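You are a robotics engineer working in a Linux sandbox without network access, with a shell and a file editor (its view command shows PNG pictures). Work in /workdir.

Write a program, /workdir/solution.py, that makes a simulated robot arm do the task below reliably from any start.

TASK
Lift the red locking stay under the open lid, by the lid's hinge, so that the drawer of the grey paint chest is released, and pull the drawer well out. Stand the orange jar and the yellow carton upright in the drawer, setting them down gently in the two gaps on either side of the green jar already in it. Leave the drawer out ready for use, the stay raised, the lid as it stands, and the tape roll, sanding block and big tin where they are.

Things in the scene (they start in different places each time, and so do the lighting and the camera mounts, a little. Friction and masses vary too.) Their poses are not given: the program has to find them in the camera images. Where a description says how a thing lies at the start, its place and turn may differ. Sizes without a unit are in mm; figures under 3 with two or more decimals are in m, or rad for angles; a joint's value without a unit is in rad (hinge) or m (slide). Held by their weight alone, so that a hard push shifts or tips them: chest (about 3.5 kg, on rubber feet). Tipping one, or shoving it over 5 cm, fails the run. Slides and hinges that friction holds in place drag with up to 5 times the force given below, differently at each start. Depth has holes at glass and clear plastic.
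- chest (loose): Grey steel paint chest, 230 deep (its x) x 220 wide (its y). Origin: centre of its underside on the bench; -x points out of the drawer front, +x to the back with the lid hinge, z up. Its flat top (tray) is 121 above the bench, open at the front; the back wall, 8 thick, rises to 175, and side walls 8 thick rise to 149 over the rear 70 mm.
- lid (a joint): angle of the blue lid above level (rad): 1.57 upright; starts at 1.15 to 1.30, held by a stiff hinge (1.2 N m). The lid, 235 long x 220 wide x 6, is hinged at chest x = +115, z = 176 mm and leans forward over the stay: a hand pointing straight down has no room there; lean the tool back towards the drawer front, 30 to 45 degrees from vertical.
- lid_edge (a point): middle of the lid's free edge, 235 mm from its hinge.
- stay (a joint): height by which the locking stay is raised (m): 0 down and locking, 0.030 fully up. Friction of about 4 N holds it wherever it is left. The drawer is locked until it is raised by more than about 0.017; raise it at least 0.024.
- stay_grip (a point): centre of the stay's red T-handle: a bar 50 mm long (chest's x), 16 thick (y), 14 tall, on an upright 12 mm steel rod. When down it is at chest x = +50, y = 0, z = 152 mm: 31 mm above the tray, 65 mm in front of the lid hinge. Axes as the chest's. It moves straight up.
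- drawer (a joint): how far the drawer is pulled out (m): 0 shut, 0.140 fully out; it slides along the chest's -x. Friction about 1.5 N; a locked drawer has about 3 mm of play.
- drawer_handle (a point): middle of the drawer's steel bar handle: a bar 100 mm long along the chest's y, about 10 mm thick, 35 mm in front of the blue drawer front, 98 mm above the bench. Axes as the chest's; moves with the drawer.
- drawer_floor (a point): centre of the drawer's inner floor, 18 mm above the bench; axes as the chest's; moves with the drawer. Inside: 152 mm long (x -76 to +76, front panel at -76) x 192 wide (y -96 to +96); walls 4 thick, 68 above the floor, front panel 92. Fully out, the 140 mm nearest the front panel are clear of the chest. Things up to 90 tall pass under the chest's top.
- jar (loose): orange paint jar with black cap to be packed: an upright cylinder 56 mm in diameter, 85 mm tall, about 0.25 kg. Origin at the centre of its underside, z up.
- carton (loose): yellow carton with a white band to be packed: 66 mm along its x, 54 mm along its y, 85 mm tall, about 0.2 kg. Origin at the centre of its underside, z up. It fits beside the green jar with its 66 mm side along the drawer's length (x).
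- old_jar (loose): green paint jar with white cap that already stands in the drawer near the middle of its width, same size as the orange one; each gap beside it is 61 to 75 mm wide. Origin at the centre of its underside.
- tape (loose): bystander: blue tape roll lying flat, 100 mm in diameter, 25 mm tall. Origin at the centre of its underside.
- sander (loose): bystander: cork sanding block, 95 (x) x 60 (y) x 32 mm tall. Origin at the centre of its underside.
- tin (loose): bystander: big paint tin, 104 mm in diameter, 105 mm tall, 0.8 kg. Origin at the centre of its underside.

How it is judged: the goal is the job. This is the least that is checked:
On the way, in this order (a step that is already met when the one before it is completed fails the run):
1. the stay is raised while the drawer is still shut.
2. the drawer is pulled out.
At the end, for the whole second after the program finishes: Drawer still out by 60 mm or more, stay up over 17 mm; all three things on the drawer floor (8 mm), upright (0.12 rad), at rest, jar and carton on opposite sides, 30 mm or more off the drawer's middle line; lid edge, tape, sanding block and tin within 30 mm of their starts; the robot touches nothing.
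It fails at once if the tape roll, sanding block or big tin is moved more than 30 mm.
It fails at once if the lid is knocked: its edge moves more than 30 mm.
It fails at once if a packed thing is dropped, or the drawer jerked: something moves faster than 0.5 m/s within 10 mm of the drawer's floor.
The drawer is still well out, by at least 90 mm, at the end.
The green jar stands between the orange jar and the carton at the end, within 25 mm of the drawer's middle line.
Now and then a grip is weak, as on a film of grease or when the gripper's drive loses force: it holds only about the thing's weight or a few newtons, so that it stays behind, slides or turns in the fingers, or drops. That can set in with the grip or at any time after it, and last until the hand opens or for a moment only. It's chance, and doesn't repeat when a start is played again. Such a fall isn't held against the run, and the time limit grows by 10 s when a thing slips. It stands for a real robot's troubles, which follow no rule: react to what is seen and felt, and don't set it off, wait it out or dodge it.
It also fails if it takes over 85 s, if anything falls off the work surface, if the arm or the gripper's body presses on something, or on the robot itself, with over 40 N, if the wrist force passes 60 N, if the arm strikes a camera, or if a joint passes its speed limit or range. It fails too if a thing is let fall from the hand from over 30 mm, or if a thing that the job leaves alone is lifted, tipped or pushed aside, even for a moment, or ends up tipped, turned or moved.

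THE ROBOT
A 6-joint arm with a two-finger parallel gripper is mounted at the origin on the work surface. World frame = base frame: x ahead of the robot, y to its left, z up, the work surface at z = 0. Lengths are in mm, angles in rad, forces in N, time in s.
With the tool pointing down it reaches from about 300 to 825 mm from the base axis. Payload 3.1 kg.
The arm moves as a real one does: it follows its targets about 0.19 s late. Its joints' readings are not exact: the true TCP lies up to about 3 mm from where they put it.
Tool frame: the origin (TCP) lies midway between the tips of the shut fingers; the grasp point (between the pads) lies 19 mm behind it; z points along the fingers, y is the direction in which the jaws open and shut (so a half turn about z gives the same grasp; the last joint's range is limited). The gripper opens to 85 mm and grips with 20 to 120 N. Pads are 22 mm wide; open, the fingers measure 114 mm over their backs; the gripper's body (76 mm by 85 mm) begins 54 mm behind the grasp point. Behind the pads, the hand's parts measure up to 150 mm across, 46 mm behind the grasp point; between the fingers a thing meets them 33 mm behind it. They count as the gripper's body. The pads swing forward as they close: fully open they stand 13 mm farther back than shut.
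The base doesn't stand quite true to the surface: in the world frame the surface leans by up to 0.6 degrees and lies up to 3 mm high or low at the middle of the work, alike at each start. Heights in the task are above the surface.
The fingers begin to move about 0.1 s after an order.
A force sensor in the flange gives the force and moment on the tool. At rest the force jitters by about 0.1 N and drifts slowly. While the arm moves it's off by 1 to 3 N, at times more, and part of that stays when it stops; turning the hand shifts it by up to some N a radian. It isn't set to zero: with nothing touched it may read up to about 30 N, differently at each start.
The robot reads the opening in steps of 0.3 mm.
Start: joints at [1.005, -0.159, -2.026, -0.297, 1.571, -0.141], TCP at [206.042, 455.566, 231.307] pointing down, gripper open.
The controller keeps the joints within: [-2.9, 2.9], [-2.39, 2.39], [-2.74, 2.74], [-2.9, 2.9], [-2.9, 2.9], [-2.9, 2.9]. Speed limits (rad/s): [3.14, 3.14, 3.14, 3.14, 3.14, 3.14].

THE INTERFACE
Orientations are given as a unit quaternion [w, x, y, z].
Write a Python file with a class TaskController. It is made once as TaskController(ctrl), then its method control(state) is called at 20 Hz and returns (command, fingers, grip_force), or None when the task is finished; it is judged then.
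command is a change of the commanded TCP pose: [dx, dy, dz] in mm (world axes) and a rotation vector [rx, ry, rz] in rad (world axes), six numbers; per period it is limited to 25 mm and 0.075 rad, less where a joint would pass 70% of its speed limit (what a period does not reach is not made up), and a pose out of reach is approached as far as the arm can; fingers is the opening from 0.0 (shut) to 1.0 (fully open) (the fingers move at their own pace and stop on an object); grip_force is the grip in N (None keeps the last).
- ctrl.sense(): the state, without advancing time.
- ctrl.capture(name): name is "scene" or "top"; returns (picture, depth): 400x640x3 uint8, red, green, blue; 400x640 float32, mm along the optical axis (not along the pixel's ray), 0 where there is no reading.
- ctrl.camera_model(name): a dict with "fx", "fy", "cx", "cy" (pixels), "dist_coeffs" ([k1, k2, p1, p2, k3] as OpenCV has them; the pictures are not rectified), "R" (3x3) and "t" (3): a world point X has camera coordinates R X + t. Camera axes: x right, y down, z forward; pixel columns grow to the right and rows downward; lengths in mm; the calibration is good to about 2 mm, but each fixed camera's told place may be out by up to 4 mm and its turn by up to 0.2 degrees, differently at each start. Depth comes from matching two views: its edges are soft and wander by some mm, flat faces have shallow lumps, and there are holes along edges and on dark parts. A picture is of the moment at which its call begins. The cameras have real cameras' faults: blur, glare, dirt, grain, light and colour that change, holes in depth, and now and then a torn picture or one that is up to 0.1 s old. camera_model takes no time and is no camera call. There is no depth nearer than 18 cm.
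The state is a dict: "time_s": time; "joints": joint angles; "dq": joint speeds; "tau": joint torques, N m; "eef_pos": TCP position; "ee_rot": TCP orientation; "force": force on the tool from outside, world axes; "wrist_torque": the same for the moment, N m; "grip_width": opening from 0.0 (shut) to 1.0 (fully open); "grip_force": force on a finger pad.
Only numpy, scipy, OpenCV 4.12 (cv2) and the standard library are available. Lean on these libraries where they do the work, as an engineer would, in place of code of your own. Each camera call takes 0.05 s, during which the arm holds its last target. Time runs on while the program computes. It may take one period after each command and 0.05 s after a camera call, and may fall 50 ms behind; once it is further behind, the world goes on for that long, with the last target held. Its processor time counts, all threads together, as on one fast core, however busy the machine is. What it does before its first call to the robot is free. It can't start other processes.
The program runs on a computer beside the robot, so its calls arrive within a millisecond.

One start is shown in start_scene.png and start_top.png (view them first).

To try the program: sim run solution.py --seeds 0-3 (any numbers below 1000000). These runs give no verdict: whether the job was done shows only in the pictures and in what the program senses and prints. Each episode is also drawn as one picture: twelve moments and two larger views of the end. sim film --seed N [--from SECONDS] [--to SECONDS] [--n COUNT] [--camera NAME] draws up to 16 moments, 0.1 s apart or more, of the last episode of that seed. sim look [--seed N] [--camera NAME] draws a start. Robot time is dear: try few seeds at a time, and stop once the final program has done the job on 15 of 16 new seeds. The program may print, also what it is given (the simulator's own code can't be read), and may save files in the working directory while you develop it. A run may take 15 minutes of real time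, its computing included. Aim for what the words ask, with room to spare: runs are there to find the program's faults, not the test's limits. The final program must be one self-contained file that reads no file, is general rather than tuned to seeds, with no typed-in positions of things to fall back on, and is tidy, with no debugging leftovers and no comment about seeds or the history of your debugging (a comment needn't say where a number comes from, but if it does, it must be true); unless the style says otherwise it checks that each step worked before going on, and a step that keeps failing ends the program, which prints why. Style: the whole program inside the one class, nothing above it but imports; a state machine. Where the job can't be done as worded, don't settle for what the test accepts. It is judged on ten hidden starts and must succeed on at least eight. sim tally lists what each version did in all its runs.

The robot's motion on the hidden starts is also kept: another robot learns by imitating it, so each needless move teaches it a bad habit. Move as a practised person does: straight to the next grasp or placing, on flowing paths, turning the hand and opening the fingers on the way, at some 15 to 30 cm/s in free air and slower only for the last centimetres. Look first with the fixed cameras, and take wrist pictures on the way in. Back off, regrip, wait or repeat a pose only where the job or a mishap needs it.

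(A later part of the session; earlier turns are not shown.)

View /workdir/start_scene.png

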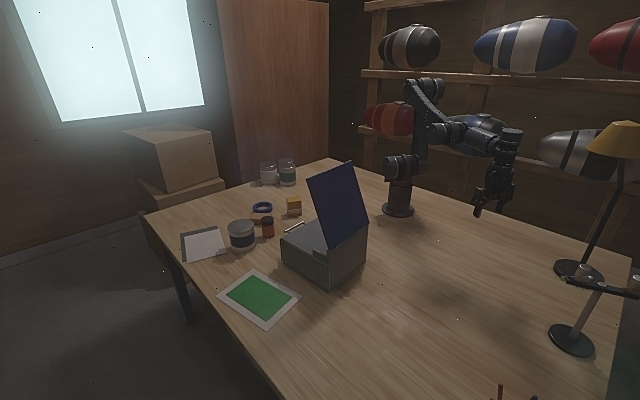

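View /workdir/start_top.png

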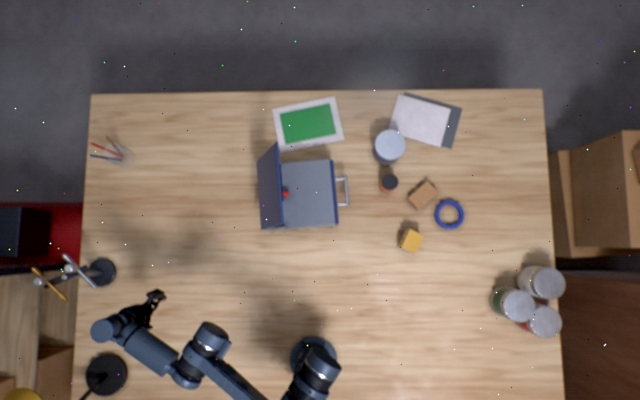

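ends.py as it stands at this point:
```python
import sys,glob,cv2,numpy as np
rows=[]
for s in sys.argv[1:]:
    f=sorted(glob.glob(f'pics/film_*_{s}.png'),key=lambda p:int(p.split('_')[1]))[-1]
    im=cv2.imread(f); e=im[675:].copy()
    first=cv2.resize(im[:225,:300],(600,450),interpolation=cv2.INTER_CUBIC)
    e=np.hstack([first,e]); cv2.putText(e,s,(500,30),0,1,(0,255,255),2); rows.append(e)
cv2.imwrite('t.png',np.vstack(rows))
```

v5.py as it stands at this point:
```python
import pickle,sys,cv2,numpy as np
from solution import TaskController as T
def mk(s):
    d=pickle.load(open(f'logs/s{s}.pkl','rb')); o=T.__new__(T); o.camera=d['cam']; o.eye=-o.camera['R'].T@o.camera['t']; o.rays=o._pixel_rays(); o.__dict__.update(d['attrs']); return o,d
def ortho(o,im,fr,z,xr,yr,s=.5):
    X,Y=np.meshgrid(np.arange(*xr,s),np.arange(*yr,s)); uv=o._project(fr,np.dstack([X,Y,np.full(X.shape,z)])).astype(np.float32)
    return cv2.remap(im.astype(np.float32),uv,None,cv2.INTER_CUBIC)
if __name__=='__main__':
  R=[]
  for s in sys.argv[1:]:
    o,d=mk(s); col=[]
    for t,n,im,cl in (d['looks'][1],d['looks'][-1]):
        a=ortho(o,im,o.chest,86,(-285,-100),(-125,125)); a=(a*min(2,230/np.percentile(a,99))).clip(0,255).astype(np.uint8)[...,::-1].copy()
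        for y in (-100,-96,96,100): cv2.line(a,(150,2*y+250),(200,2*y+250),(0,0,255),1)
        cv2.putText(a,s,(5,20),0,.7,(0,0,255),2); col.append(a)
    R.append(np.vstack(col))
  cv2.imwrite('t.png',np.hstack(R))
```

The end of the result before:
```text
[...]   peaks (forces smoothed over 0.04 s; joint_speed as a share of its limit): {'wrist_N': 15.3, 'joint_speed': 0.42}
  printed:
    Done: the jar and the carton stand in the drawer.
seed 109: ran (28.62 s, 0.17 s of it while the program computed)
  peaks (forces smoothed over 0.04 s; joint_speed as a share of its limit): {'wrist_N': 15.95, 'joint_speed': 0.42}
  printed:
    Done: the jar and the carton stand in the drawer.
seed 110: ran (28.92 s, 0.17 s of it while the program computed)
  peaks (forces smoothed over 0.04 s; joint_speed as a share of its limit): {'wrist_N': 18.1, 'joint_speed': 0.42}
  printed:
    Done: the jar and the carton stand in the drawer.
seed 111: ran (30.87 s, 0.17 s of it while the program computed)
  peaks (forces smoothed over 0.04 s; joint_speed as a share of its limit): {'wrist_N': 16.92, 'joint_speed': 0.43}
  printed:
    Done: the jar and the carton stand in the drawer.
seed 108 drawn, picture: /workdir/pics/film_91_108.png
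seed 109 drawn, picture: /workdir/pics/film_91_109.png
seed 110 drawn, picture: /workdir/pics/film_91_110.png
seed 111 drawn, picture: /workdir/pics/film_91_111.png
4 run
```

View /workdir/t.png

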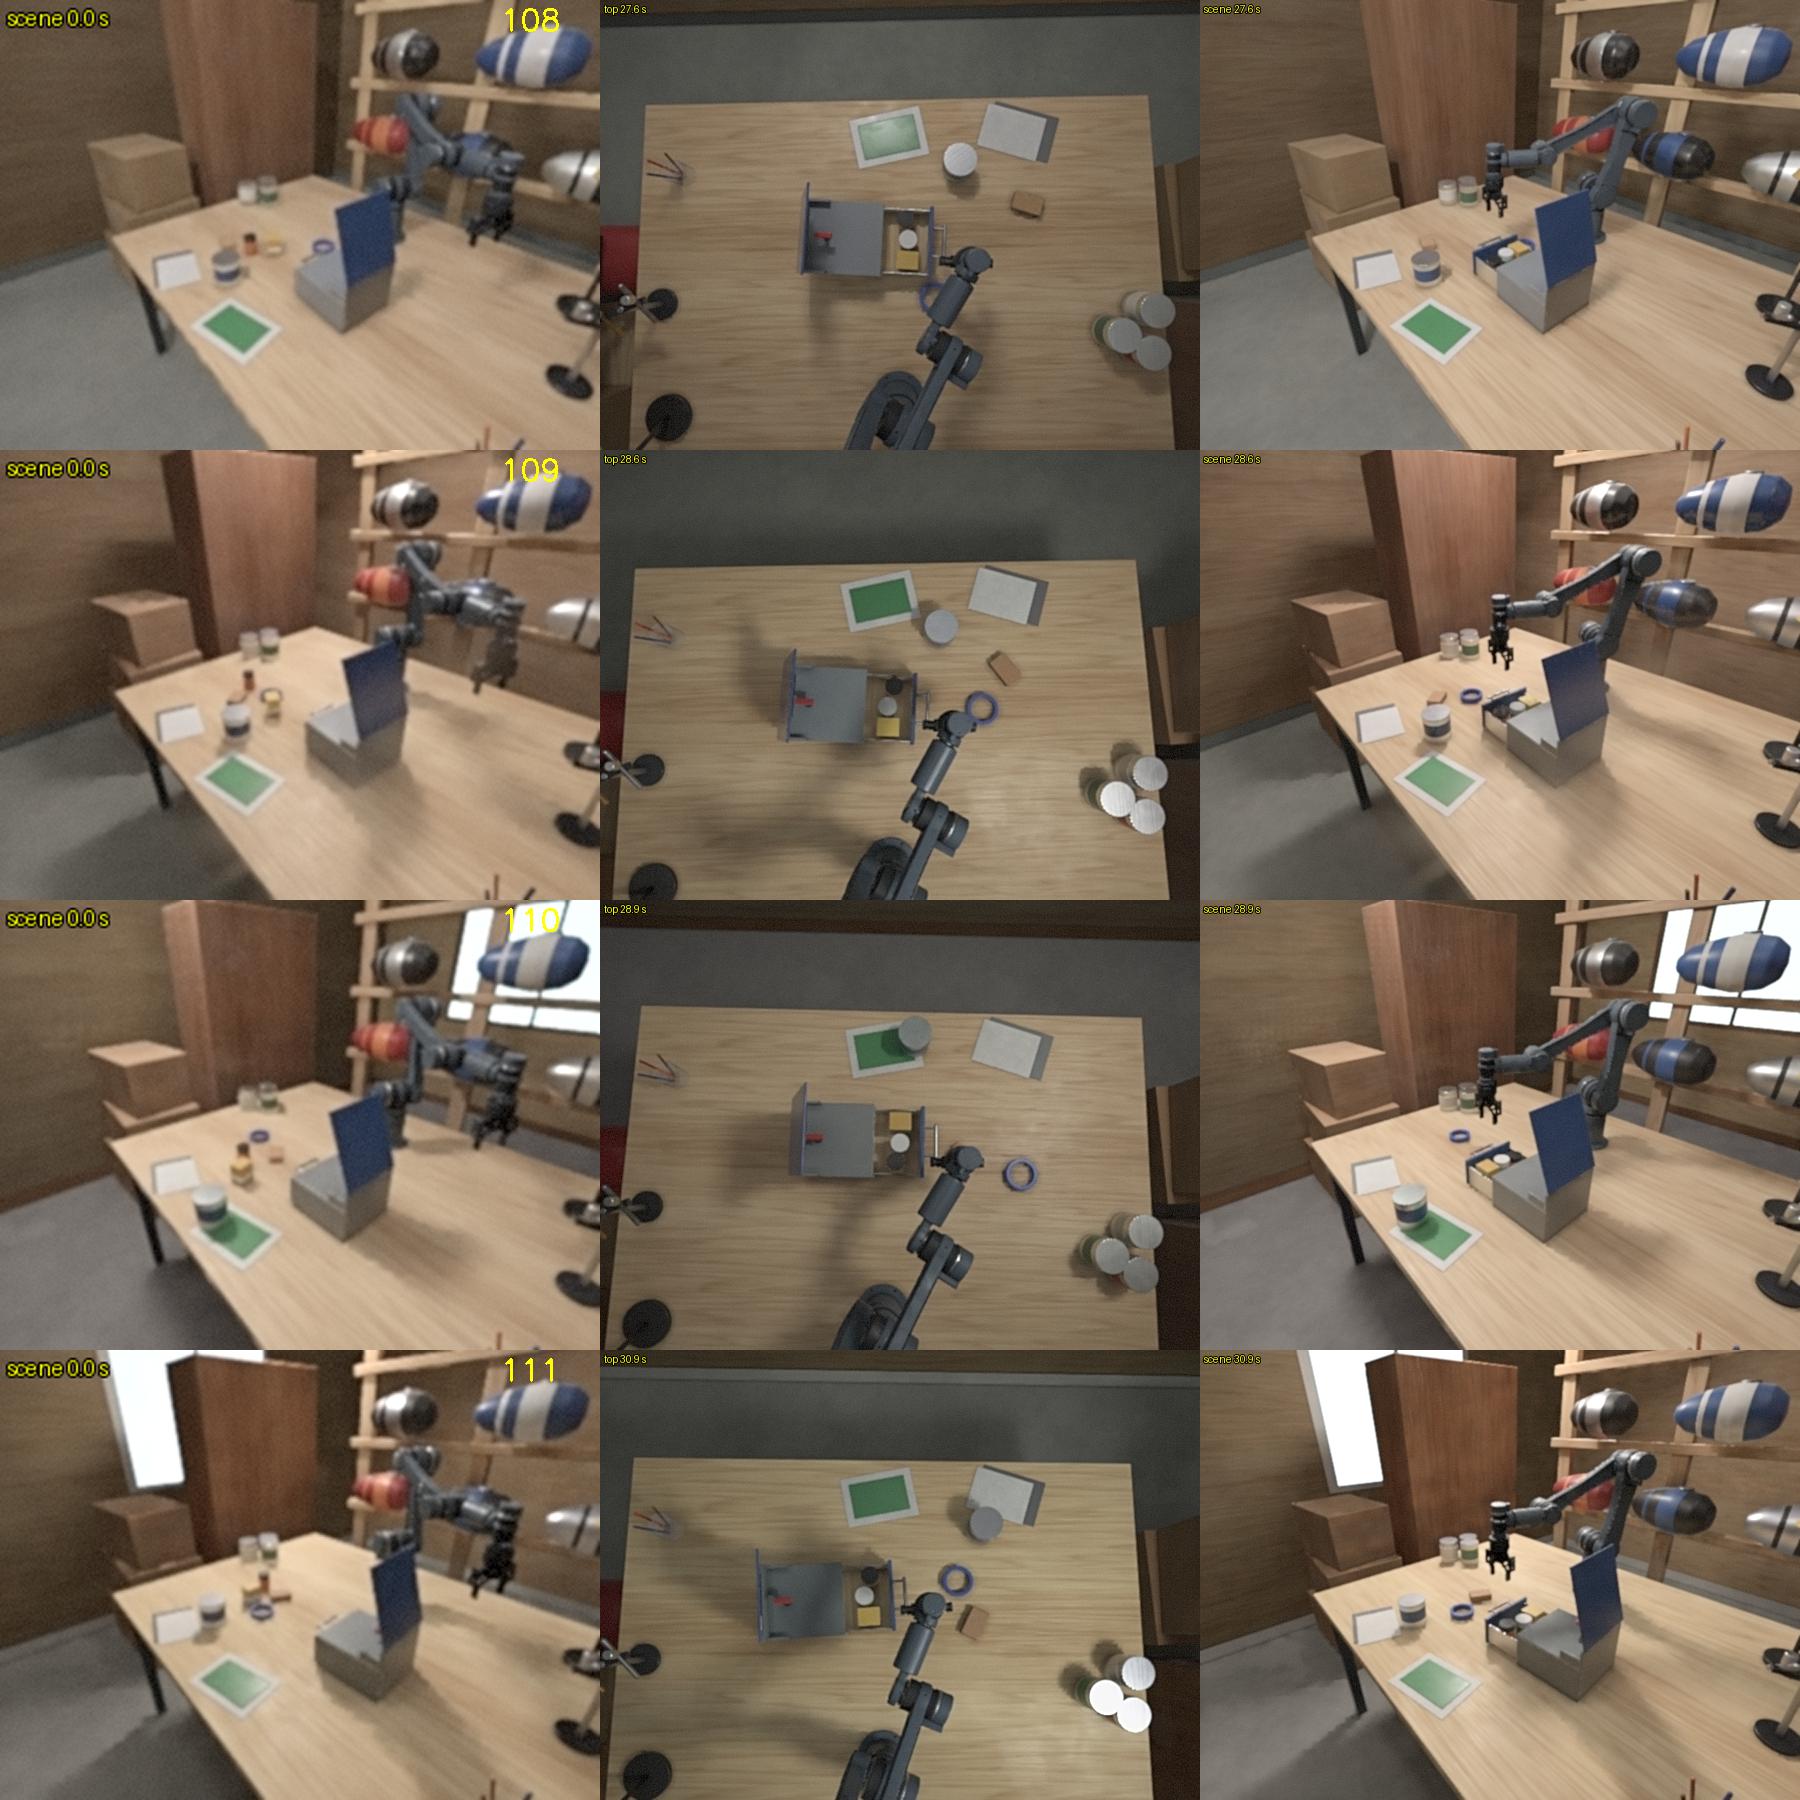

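```bash
cd /workdir && sim run solution.py --seeds 112-115 && python3 ends.py 112 113 114 115; sim tally
```

View /workdir/t.png

```text
seed 112: ran (35.68 s, 0.17 s of it while the program computed)
  peaks (forces smoothed over 0.04 s; joint_speed as a share of its limit): {'wrist_N': 16.24, 'joint_speed': 0.42}
  printed:
    Done: the jar and the carton stand in the drawer.
seed 113: ran (29.77 s, 0.17 s of it while the program computed)
  peaks (forces smoothed over 0.04 s; joint_speed as a share of its limit): {'wrist_N': 31.39, 'joint_speed': 0.39}
  printed:
    Done: the jar and the carton stand in the drawer.
seed 114: ran (33.47 s, 0.17 s of it while the program computed)
  peaks (forces smoothed over 0.04 s; joint_speed as a share of its limit): {'wrist_N': 16.56, 'joint_speed': 0.47}
  printed:
    Done: the jar and the carton stand in the drawer.
seed 115: ran (31.18 s, 0.13 s of it while the program computed)
  peaks (forces smoothed over 0.04 s; joint_speed as a share of its limit): {'wrist_N': 19.47, 'joint_speed': 0.35}
  printed:
    Done: the jar and the carton stand in the drawer.
seed 112 drawn, picture: /workdir/pics/film_95_112.png
seed 113 drawn, picture: /workdir/pics/film_95_113.png
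seed 114 drawn, picture: /workdir/pics/film_95_114.png
seed 115 drawn, picture: /workdir/pics/film_95_115.png
4 run
version 1, cap.py: 8 runs, on seeds 0-7; peak wrist force 0 N, highest fall 0 mm, largest shift of a thing to be left alone 0 mm
version 2, cap.py: 48 runs, on seeds 8-55; peak wrist force 0 N, highest fall 0 mm, largest shift of a thing to be left alone 0 mm
version 3, sid.py: 1 runs, on seeds 4; peak wrist force 2 N, highest fall 0 mm, largest shift of a thing to be left alone 0 mm
version 4, dev.py: 5 runs, on seeds 3-7; peak wrist force 25 N, highest fall 0 mm, largest shift of a thing to be left alone 3 mm
version 5, dev.py: 4 runs, on seeds 0,10,16,21; peak wrist force 0 N, highest fall 0 mm, largest shift of a thing to be left alone 0 mm
version 6, dev.py: 4 runs, on seeds 0,10,16,21; peak wrist force 29 N, highest fall 0 mm, largest shift of a thing to be left alone 5 mm
version 7, dev.py: 4 runs, on seeds 10-12,18; peak wrist force 31 N, highest fall 0 mm, largest shift of a thing to be left alone 4 mm
version 8, dev.py: 3 runs, on seeds 3-5; peak wrist force 26 N, highest fall 0 mm, largest shift of a thing to be left alone 2 mm
version 9, dev.py: 2 runs, on seeds 3,7; peak wrist force 20 N, highest fall 117 mm, largest shift of a thing to be left alone 10 mm
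version 10, dev.py: 4 runs, on seeds 100-103; peak wrist force 30 N, highest fall 0 mm, largest shift of a thing to be left alone 4 mm
version 11, solution.py as it stands: 12 runs, on seeds 104-115; peak wrist force 32 N, highest fall 0 mm, largest shift of a thing to be left alone 4 mm
```

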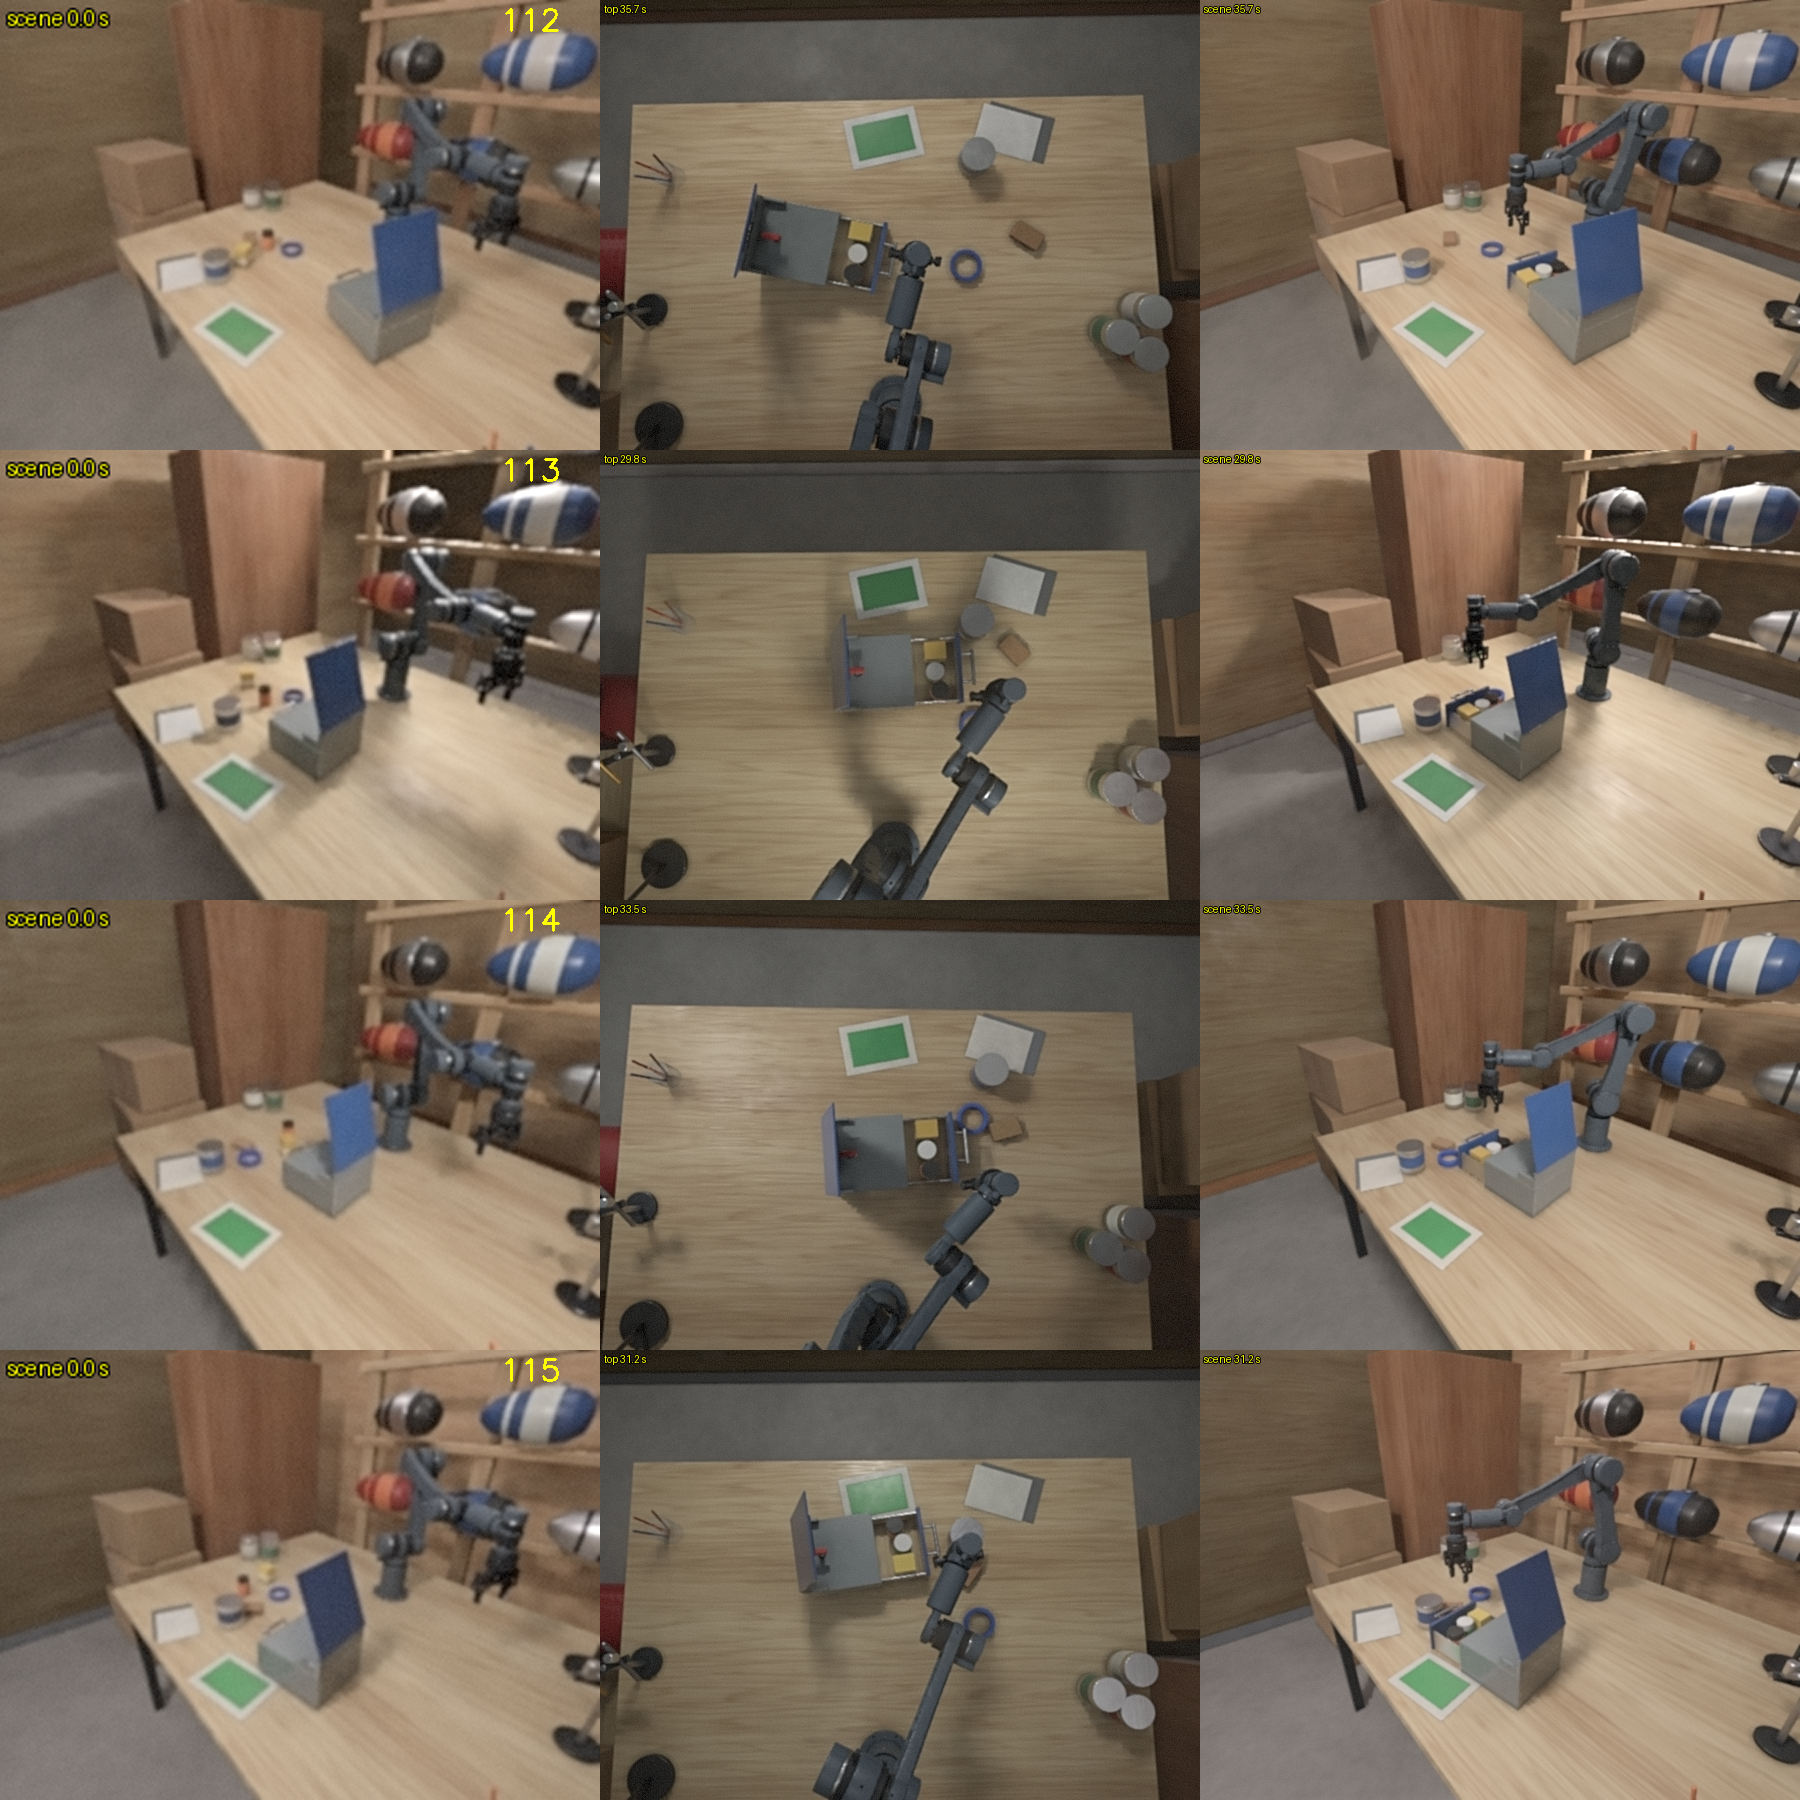

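```bash
cd /workdir && python3 ends.py 101 102 103 && cat ev.py wrap.py; python3 ev.py 100 101 102 103; python3 -c "
import cv2,numpy as np
cv2.imwrite('t2.png',np.vstack([cv2.imread(f'pics/film_95_{s}.png')[:675] for s in (112,114)]))"
```

View /workdir/t.png

View /workdir/t2.png

```text
# measures the outcome of logged runs from the first and last pictures and from the force log
from v5 import *
from tl import ticks
from off import ik
np.set_printoptions(precision=1,suppress=True,linewidth=220,floatmode='fixed')
def report(s):
    o,d=mk(s); im0,cl0=[x.astype(np.float32) for x in d['looks'][0][2:]]; im,cl=[x.astype(np.float32) for x in d['looks'][-1][2:]]
    out=f'{s}: '
    tr=o.travel; c1=o.chest; c0=o._fit(im0,c1,lambda _:o._chest_edges(0),4,.02)[0]; c2=o._fit(im,c1,lambda _:o._chest_edges(tr),4,.02)[0]
    out+=f'chest moved {(c2-c0)*[1,1,57]} '
    if o.gaps:
        j=o._to_frame(c2,o._fit(im,[*o._from_frame(c2,o.gaps['jar']),0],lambda e:o._cap_edges(e,27.5,103),8,0)[0][:2])
        cm=lambda e:[((a[0],a[1],103),(b[0],b[1],103)) for a,b in o._carton_edges(e) if a[2]==85]
        cf=o._fit(im,[*o._from_frame(c2,o.gaps['carton']),c2[2]],cm,8,.1)[0]; c=o._to_frame(c2,cf[:2])
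        G=[]
        for k in ([l for l in d['looks'] if l[1]=='pick'][0],d['looks'][-1]):
            x,y=np.moveaxis(o._to_frame(c2,o._plane_points(103)),-1,0); I=k[2].astype(np.float32)
            pk=o._peak(o._ring_mean(I[...,2],7)*((abs(y)<9)&(abs(x+tr+42)<24)))
            G.append(o._to_frame(c2,o._fit(I,[*o._plane_points(103)[pk],0],lambda e:o._cap_edges(e,28,103,8),9,0)[0][:2]))
        g=G[1]
        out+=f'err jar {j-o.gaps["jar"]} carton {c-o.gaps["carton"]} {np.degrees(cf[2]-c2[2]):.1f}deg green {g} moved {G[1]-G[0]} gaps jar {96-28-abs(j[1]):.1f}/{np.hypot(*(j-g))-56:.1f} carton {96-27-abs(c[1]):.1f}/{abs(c[1]-g[1])-55:.1f} '
    x,y=np.moveaxis(o._to_frame(c2,cl[...,:2]),-1,0); h=cl[...,2][(abs(x-45)<25)&(abs(y)<12)&(abs(cl[...,2]-170)<35)]
    out+=f'stay {np.percentile(h,75) if len(h) else 0:.0f}({len(h)}) '
    L=ticks(s); Q=np.array([l[0]['joints'] for l in L]); F=np.array([l[0]['force'] for l in L]); out+=f'q3 {Q[:,2].min():.2f} q6 {abs(Q[:,5]).max():.2f} F '
    i=0
    while i<len(L):
        k=i
        while k<len(L) and L[k][1]==L[i][1]: k+=1
        if k-i>2: out+=f'{L[i][1][:4]} {np.linalg.norm(F[i:k]-np.median(F[i:k],0),axis=1).max():.0f} '
        i=k
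    print(out)
if __name__=='__main__':
    for s in sys.argv[1:]: report(s)


import pickle as _pk, os as _os
_Base = TaskController
class TaskController(_Base):
    def __init__(s, ctrl):
        s._log=[]; s._looks=[]
        np.set_printoptions(precision=2,suppress=True,linewidth=200)
        s._key='%d'%int(abs(ctrl.camera_model('top')['t'][0])*1e4); print('KEY',s._key)
        _Base.__init__(s, ctrl)
    def _look(s,n=4):
        r=_Base._look(s,n); s._looks.append((s.state['time_s'],s.name,r[0].astype(np.float16),r[1].astype(np.float32))); return r
    def _slide(s,*a):
        p=s._sensed(); r=yield from _Base._slide(s,*a); print('  slide %.1f'%(a[0]@(s._sensed()-p)[:3]),r[0],'pad %.1f'%np.percentile(r[1],75)); return r
    def _set_down(s,legs,seat,v):
        r=yield from _Base._set_down(s,legs,seat,v); print('  set_down',r,(s._sensed()-seat)[:3],s._change(s.forces)); return r
    def _dump(s):
        _pk.dump(dict(log=s._log,looks=s._looks,cam=s.camera,attrs={k:v for k,v in s.__dict__.items() if k in('chest','things','shift','slope','gaps','travel','clutter','drawer','green')}),open('/workdir/logs/k%s.pkl'%s._key,'wb'))
    def control(s, st):
        try: r=_Base.control(s, st)
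        except Exception: s._dump(); raise
        if not s._log or s._log[-1][1]!=s.name: print('%.1f'%st['time_s'],s.name,s.thing if s.name in('pick',) else '', ('shift',s.shift.round(1).tolist(),'travel %.1f'%s.travel,{k:np.round(v,1).tolist() for k,v in (s.gaps or {}).items()}) if s.name=='pack' else '')
        s._log.append((st,s.name,s.pose.copy(),s._sensed(),s.opening,s.grip))
        if r is None: s._dump()
        else:
            with open('/workdir/logs/k%s.tick'%s._key,'ab') as f: _pk.dump(s._log[-1],f)
        return r
100: chest moved [-0.7 -2.2 -0.2] err jar [ 2.5  3.8] carton [ 0.1 -0.4] -1.0deg green [-170.6    1.5] moved [-0.3  0.2] gaps jar 2.1/8.9 carton 7.2/8.3 stay 175(102) q3 -2.48 q6 2.02 F rais 13 pull 16 pick 4 pack 13 pick 4 set_ 13 pick 4 pack 8 insp 2 
101: chest moved [-0.8  0.8  0.0] err jar [-0.2 -4.8] carton [ 0.0  1.1] -1.1deg green [-191.6    4.2] moved [ 0.7 -0.5] gaps jar 8.9/-0.1 carton 10.5/7.7 stay 179(49) q3 -2.39 q6 2.40 F rais 18 pull 10 pick 8 pack 10 pick 8 pack 12 insp 2 
102: chest moved [ 0.0  0.8  0.0] err jar [ 0.1 -1.6] carton [ 0.2 -2.5] 0.3deg green [-177.1   -0.8] moved [ 0.1 -0.8] gaps jar 4.2/7.1 carton 9.8/5.0 stay 177(103) q3 -2.41 q6 1.68 F rais 31 pull 8 pick 2 pack 10 pick 4 pack 10 insp 3 
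103: chest moved [-3.2 -0.6 -0.2] err jar [ 0.3 -3.8] carton [ 0.9 -0.1] 0.3deg green [-166.2   -5.1] moved [-1.0  0.2] gaps jar 1.5/7.5 carton 9.4/9.8 stay 178(64) q3 -2.40 q6 2.13 F rais 18 pick 3 set_ 14 pull 7 pick 6 pack 9 pick 2 pack 6 insp 7
```

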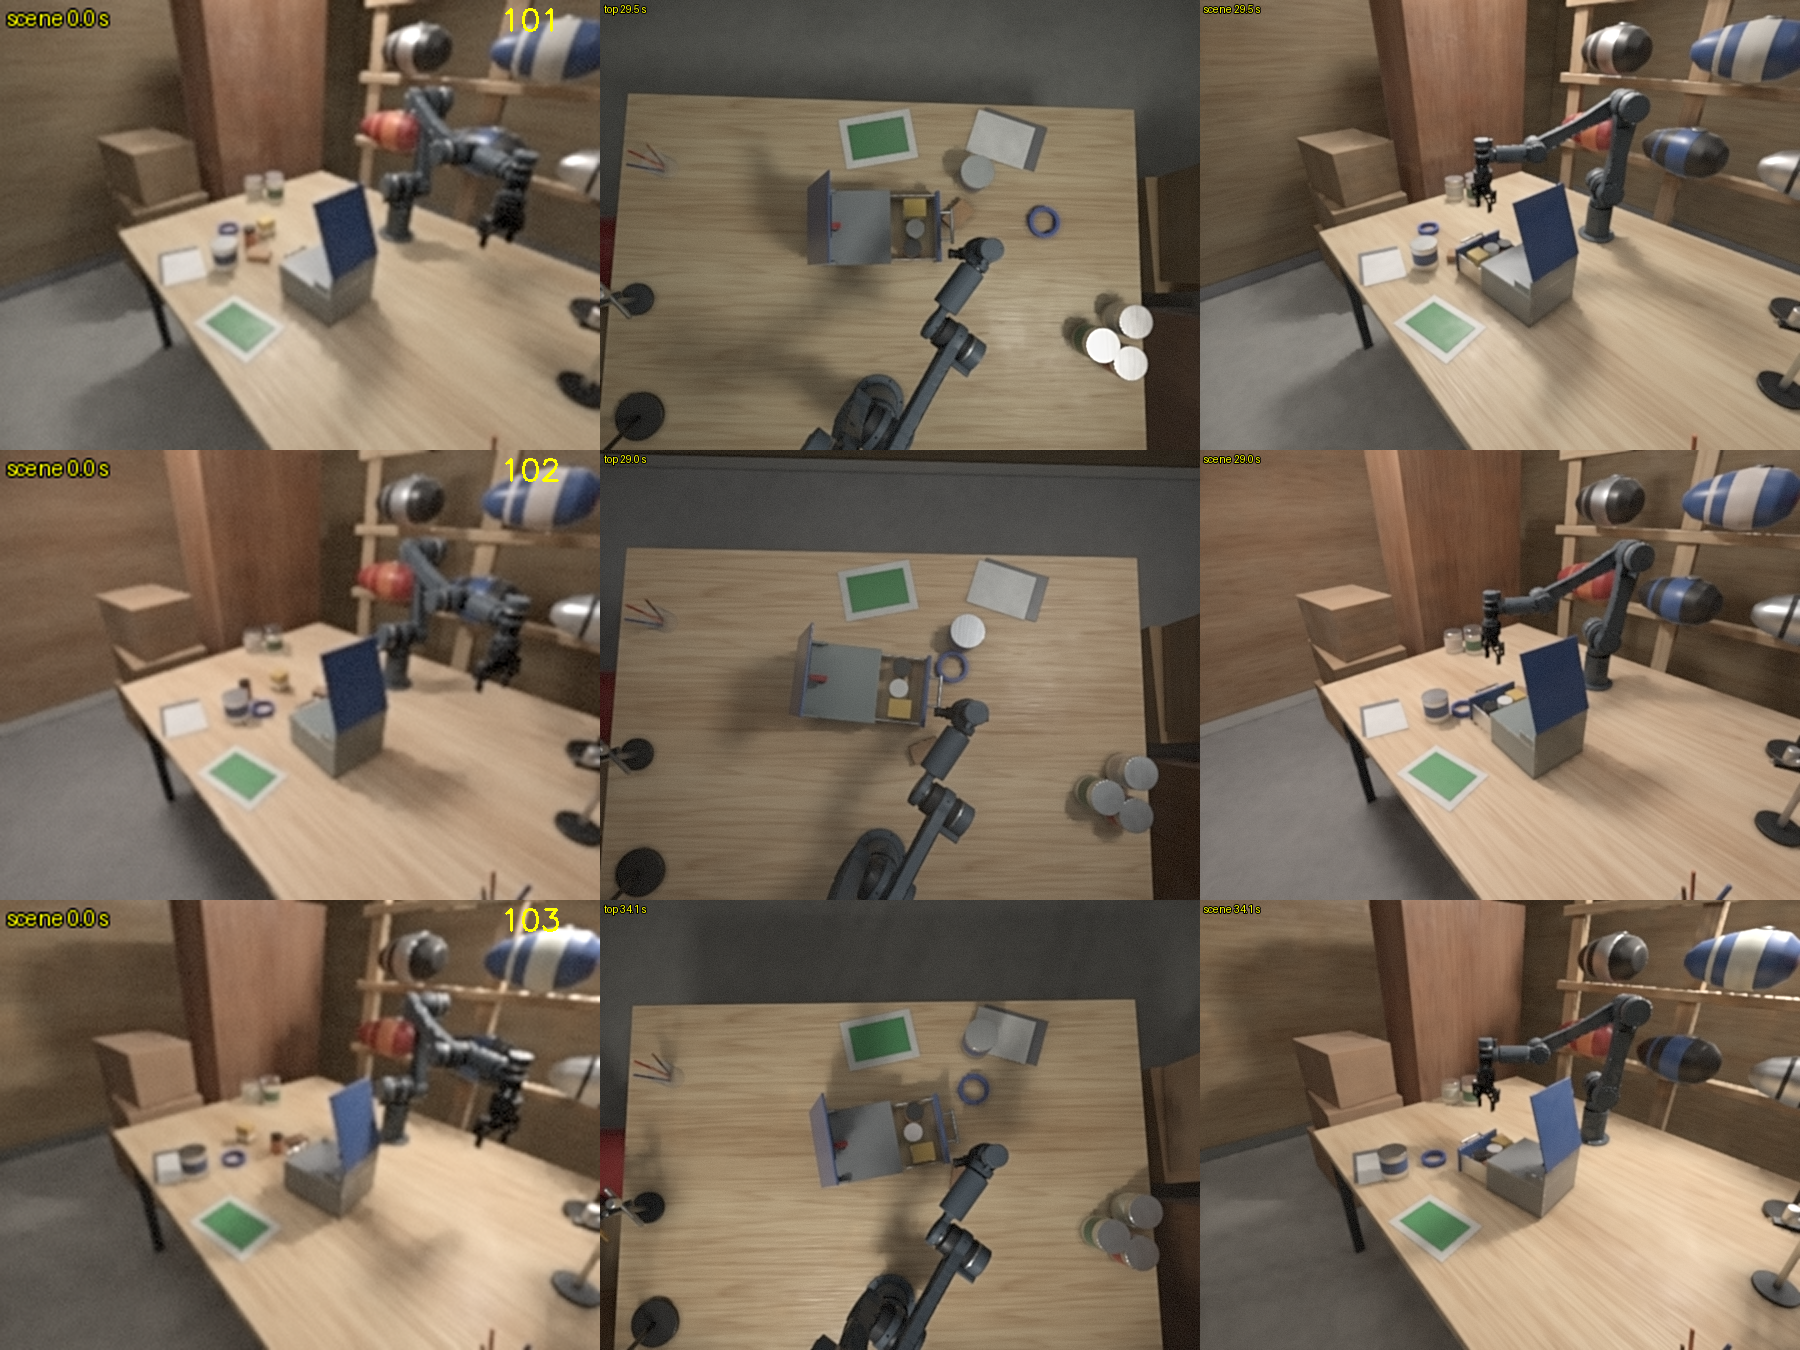

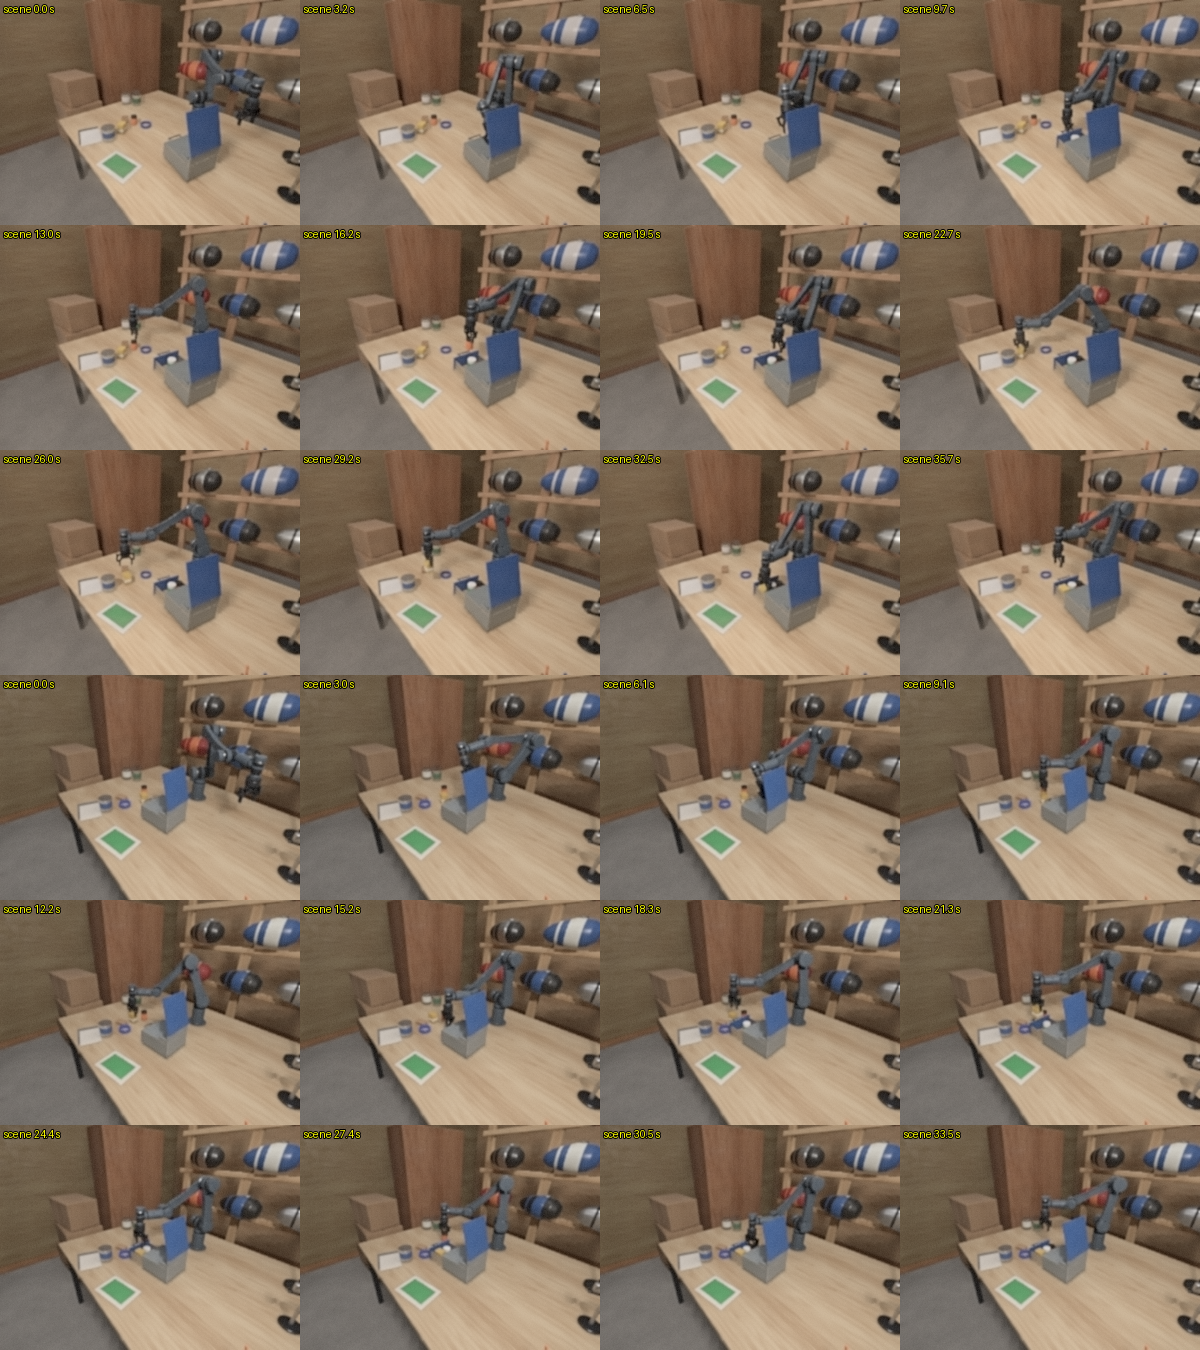

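```bash
cd /workdir && cat > by.py <<'E'
from v5 import *
rows=[]
for s in ('100','101','102','103'):
    o,d=mk(s); a,b=[d['looks'][k][2].astype(np.float32) for k in (0,-1)]
    b=b*np.median(a,(0,1))/np.median(b,(0,1))
    r=np.hstack([a[30:280,110:470],b[30:280,110:470],np.clip(128+2*(b-a),0,255)[30:280,110:470]])
    rows.append(cv2.resize(np.clip(r,0,255).astype(np.uint8)[...,::-1],None,fx=1.7,fy=1.7,interpolation=cv2.INTER_CUBIC))
cv2.imwrite('t.png',np.vstack(rows))
E
python3 by.py; md5sum solution.py; head -c $(stat -c%s solution.py) dev.py | md5sum; grep -n "print(\|seed\|open(" solution.py | grep -v "_open("
```

View /workdir/t.png

```text
5f52ebe1c292de629d223daa9ee75066  solution.py
5f52ebe1c292de629d223daa9ee75066  -
111:        print(f"At {self.state['time_s']:.1f} s {why}; trying again.")
116:        print(f"Stopped: {why}.")
332:            print("Done: the jar and the carton stand in the drawer.")
```

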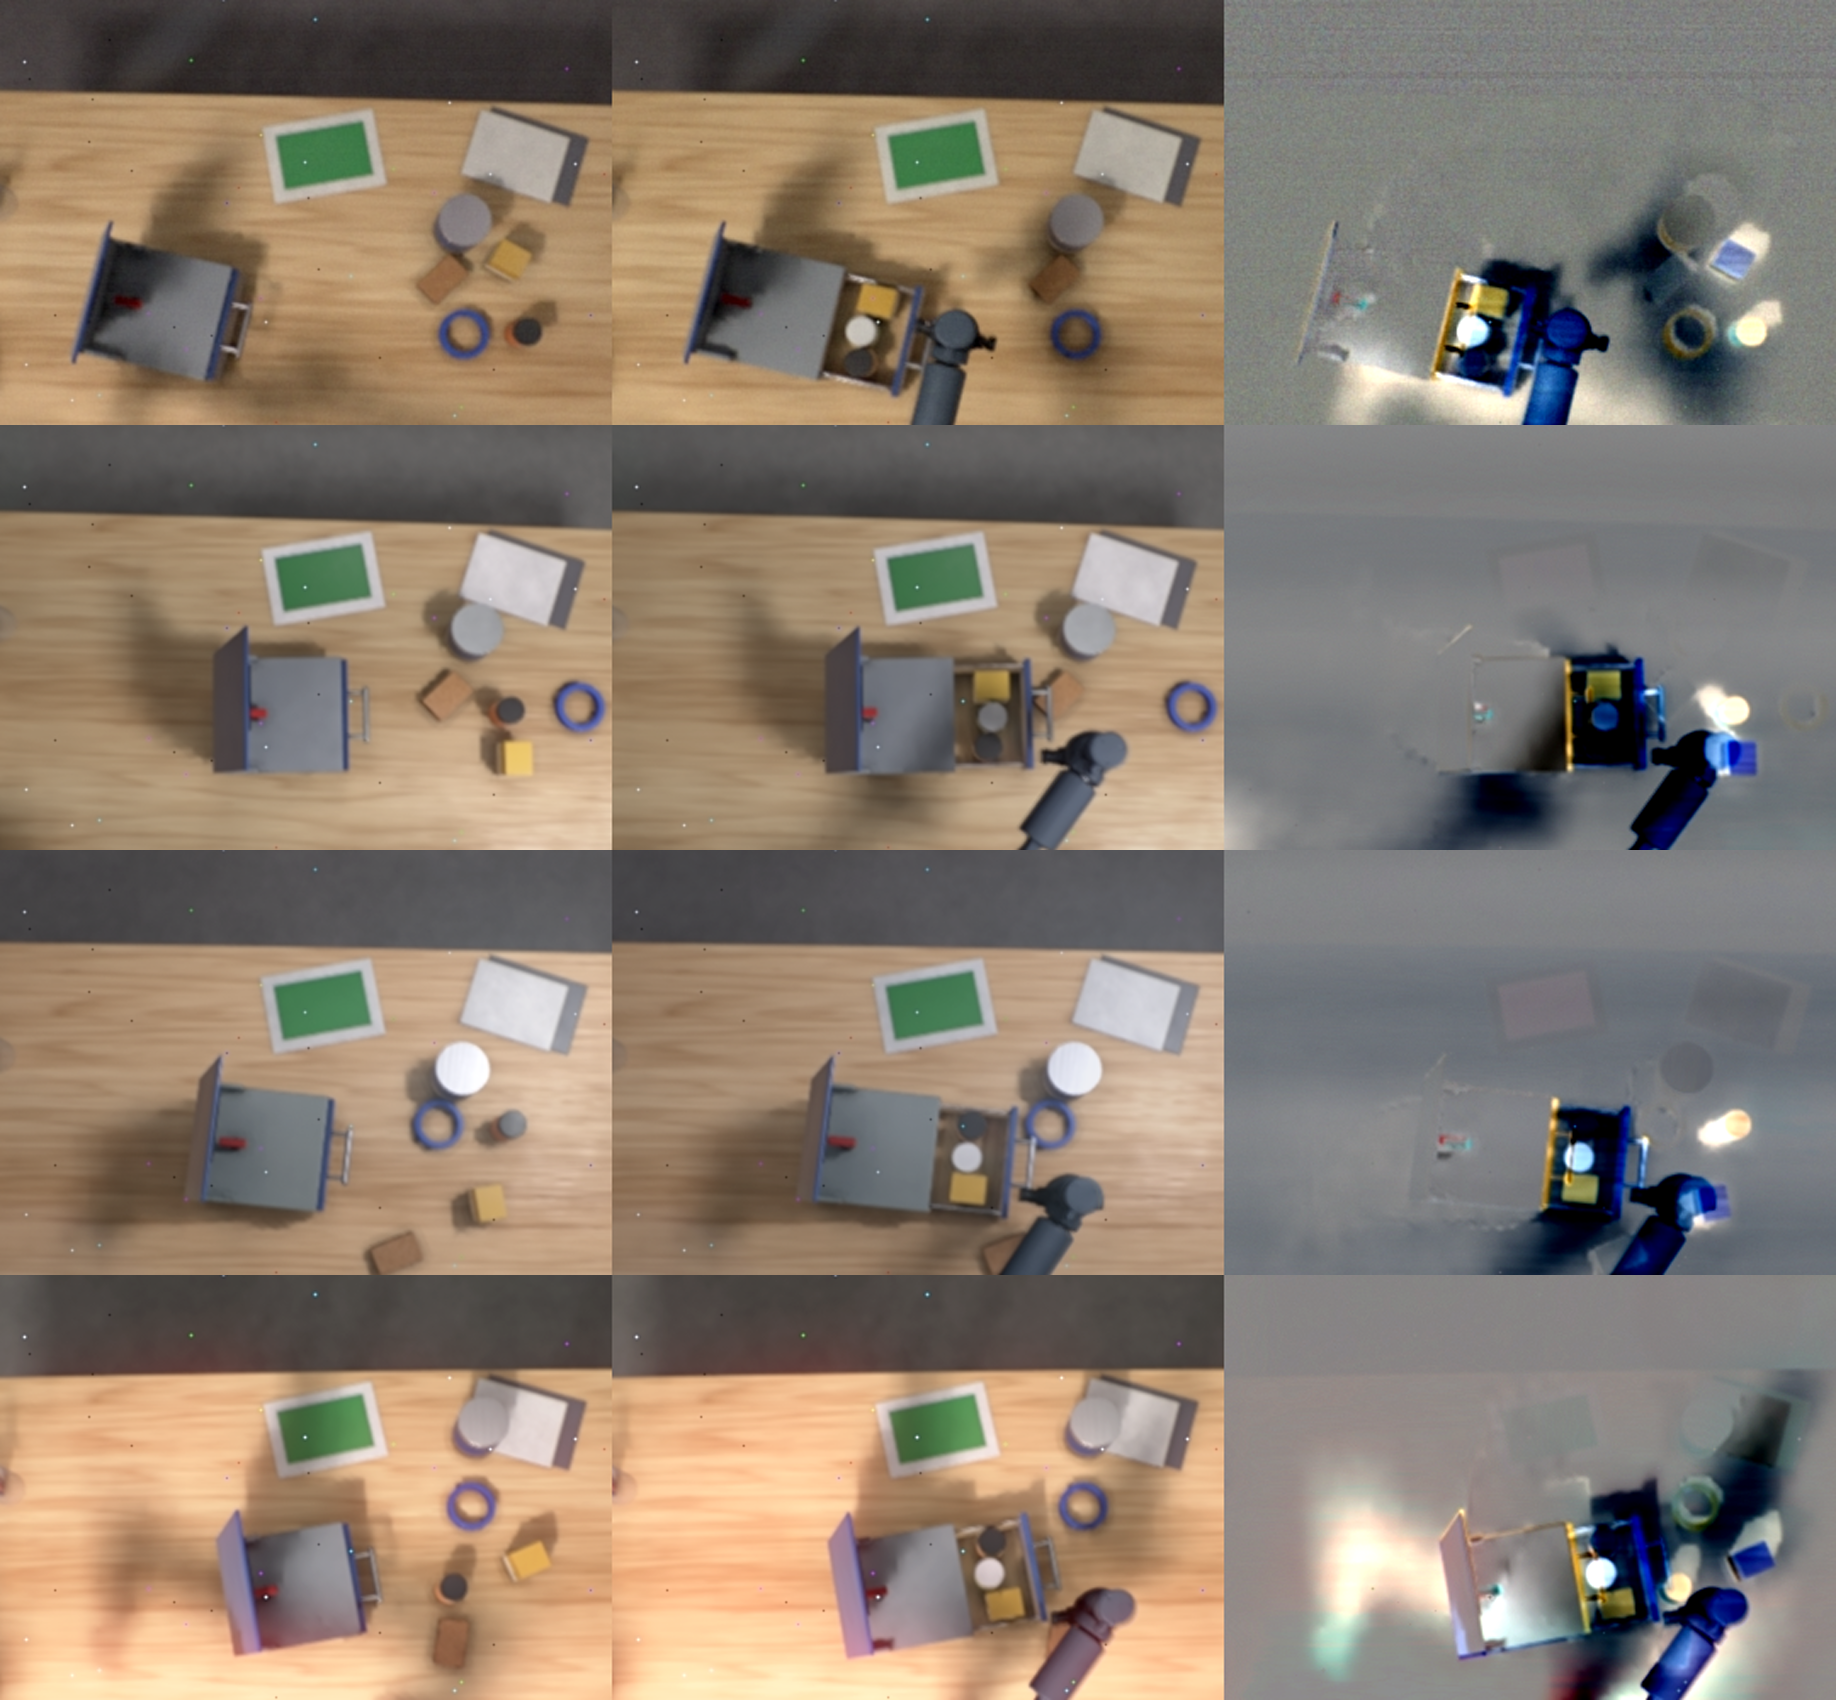

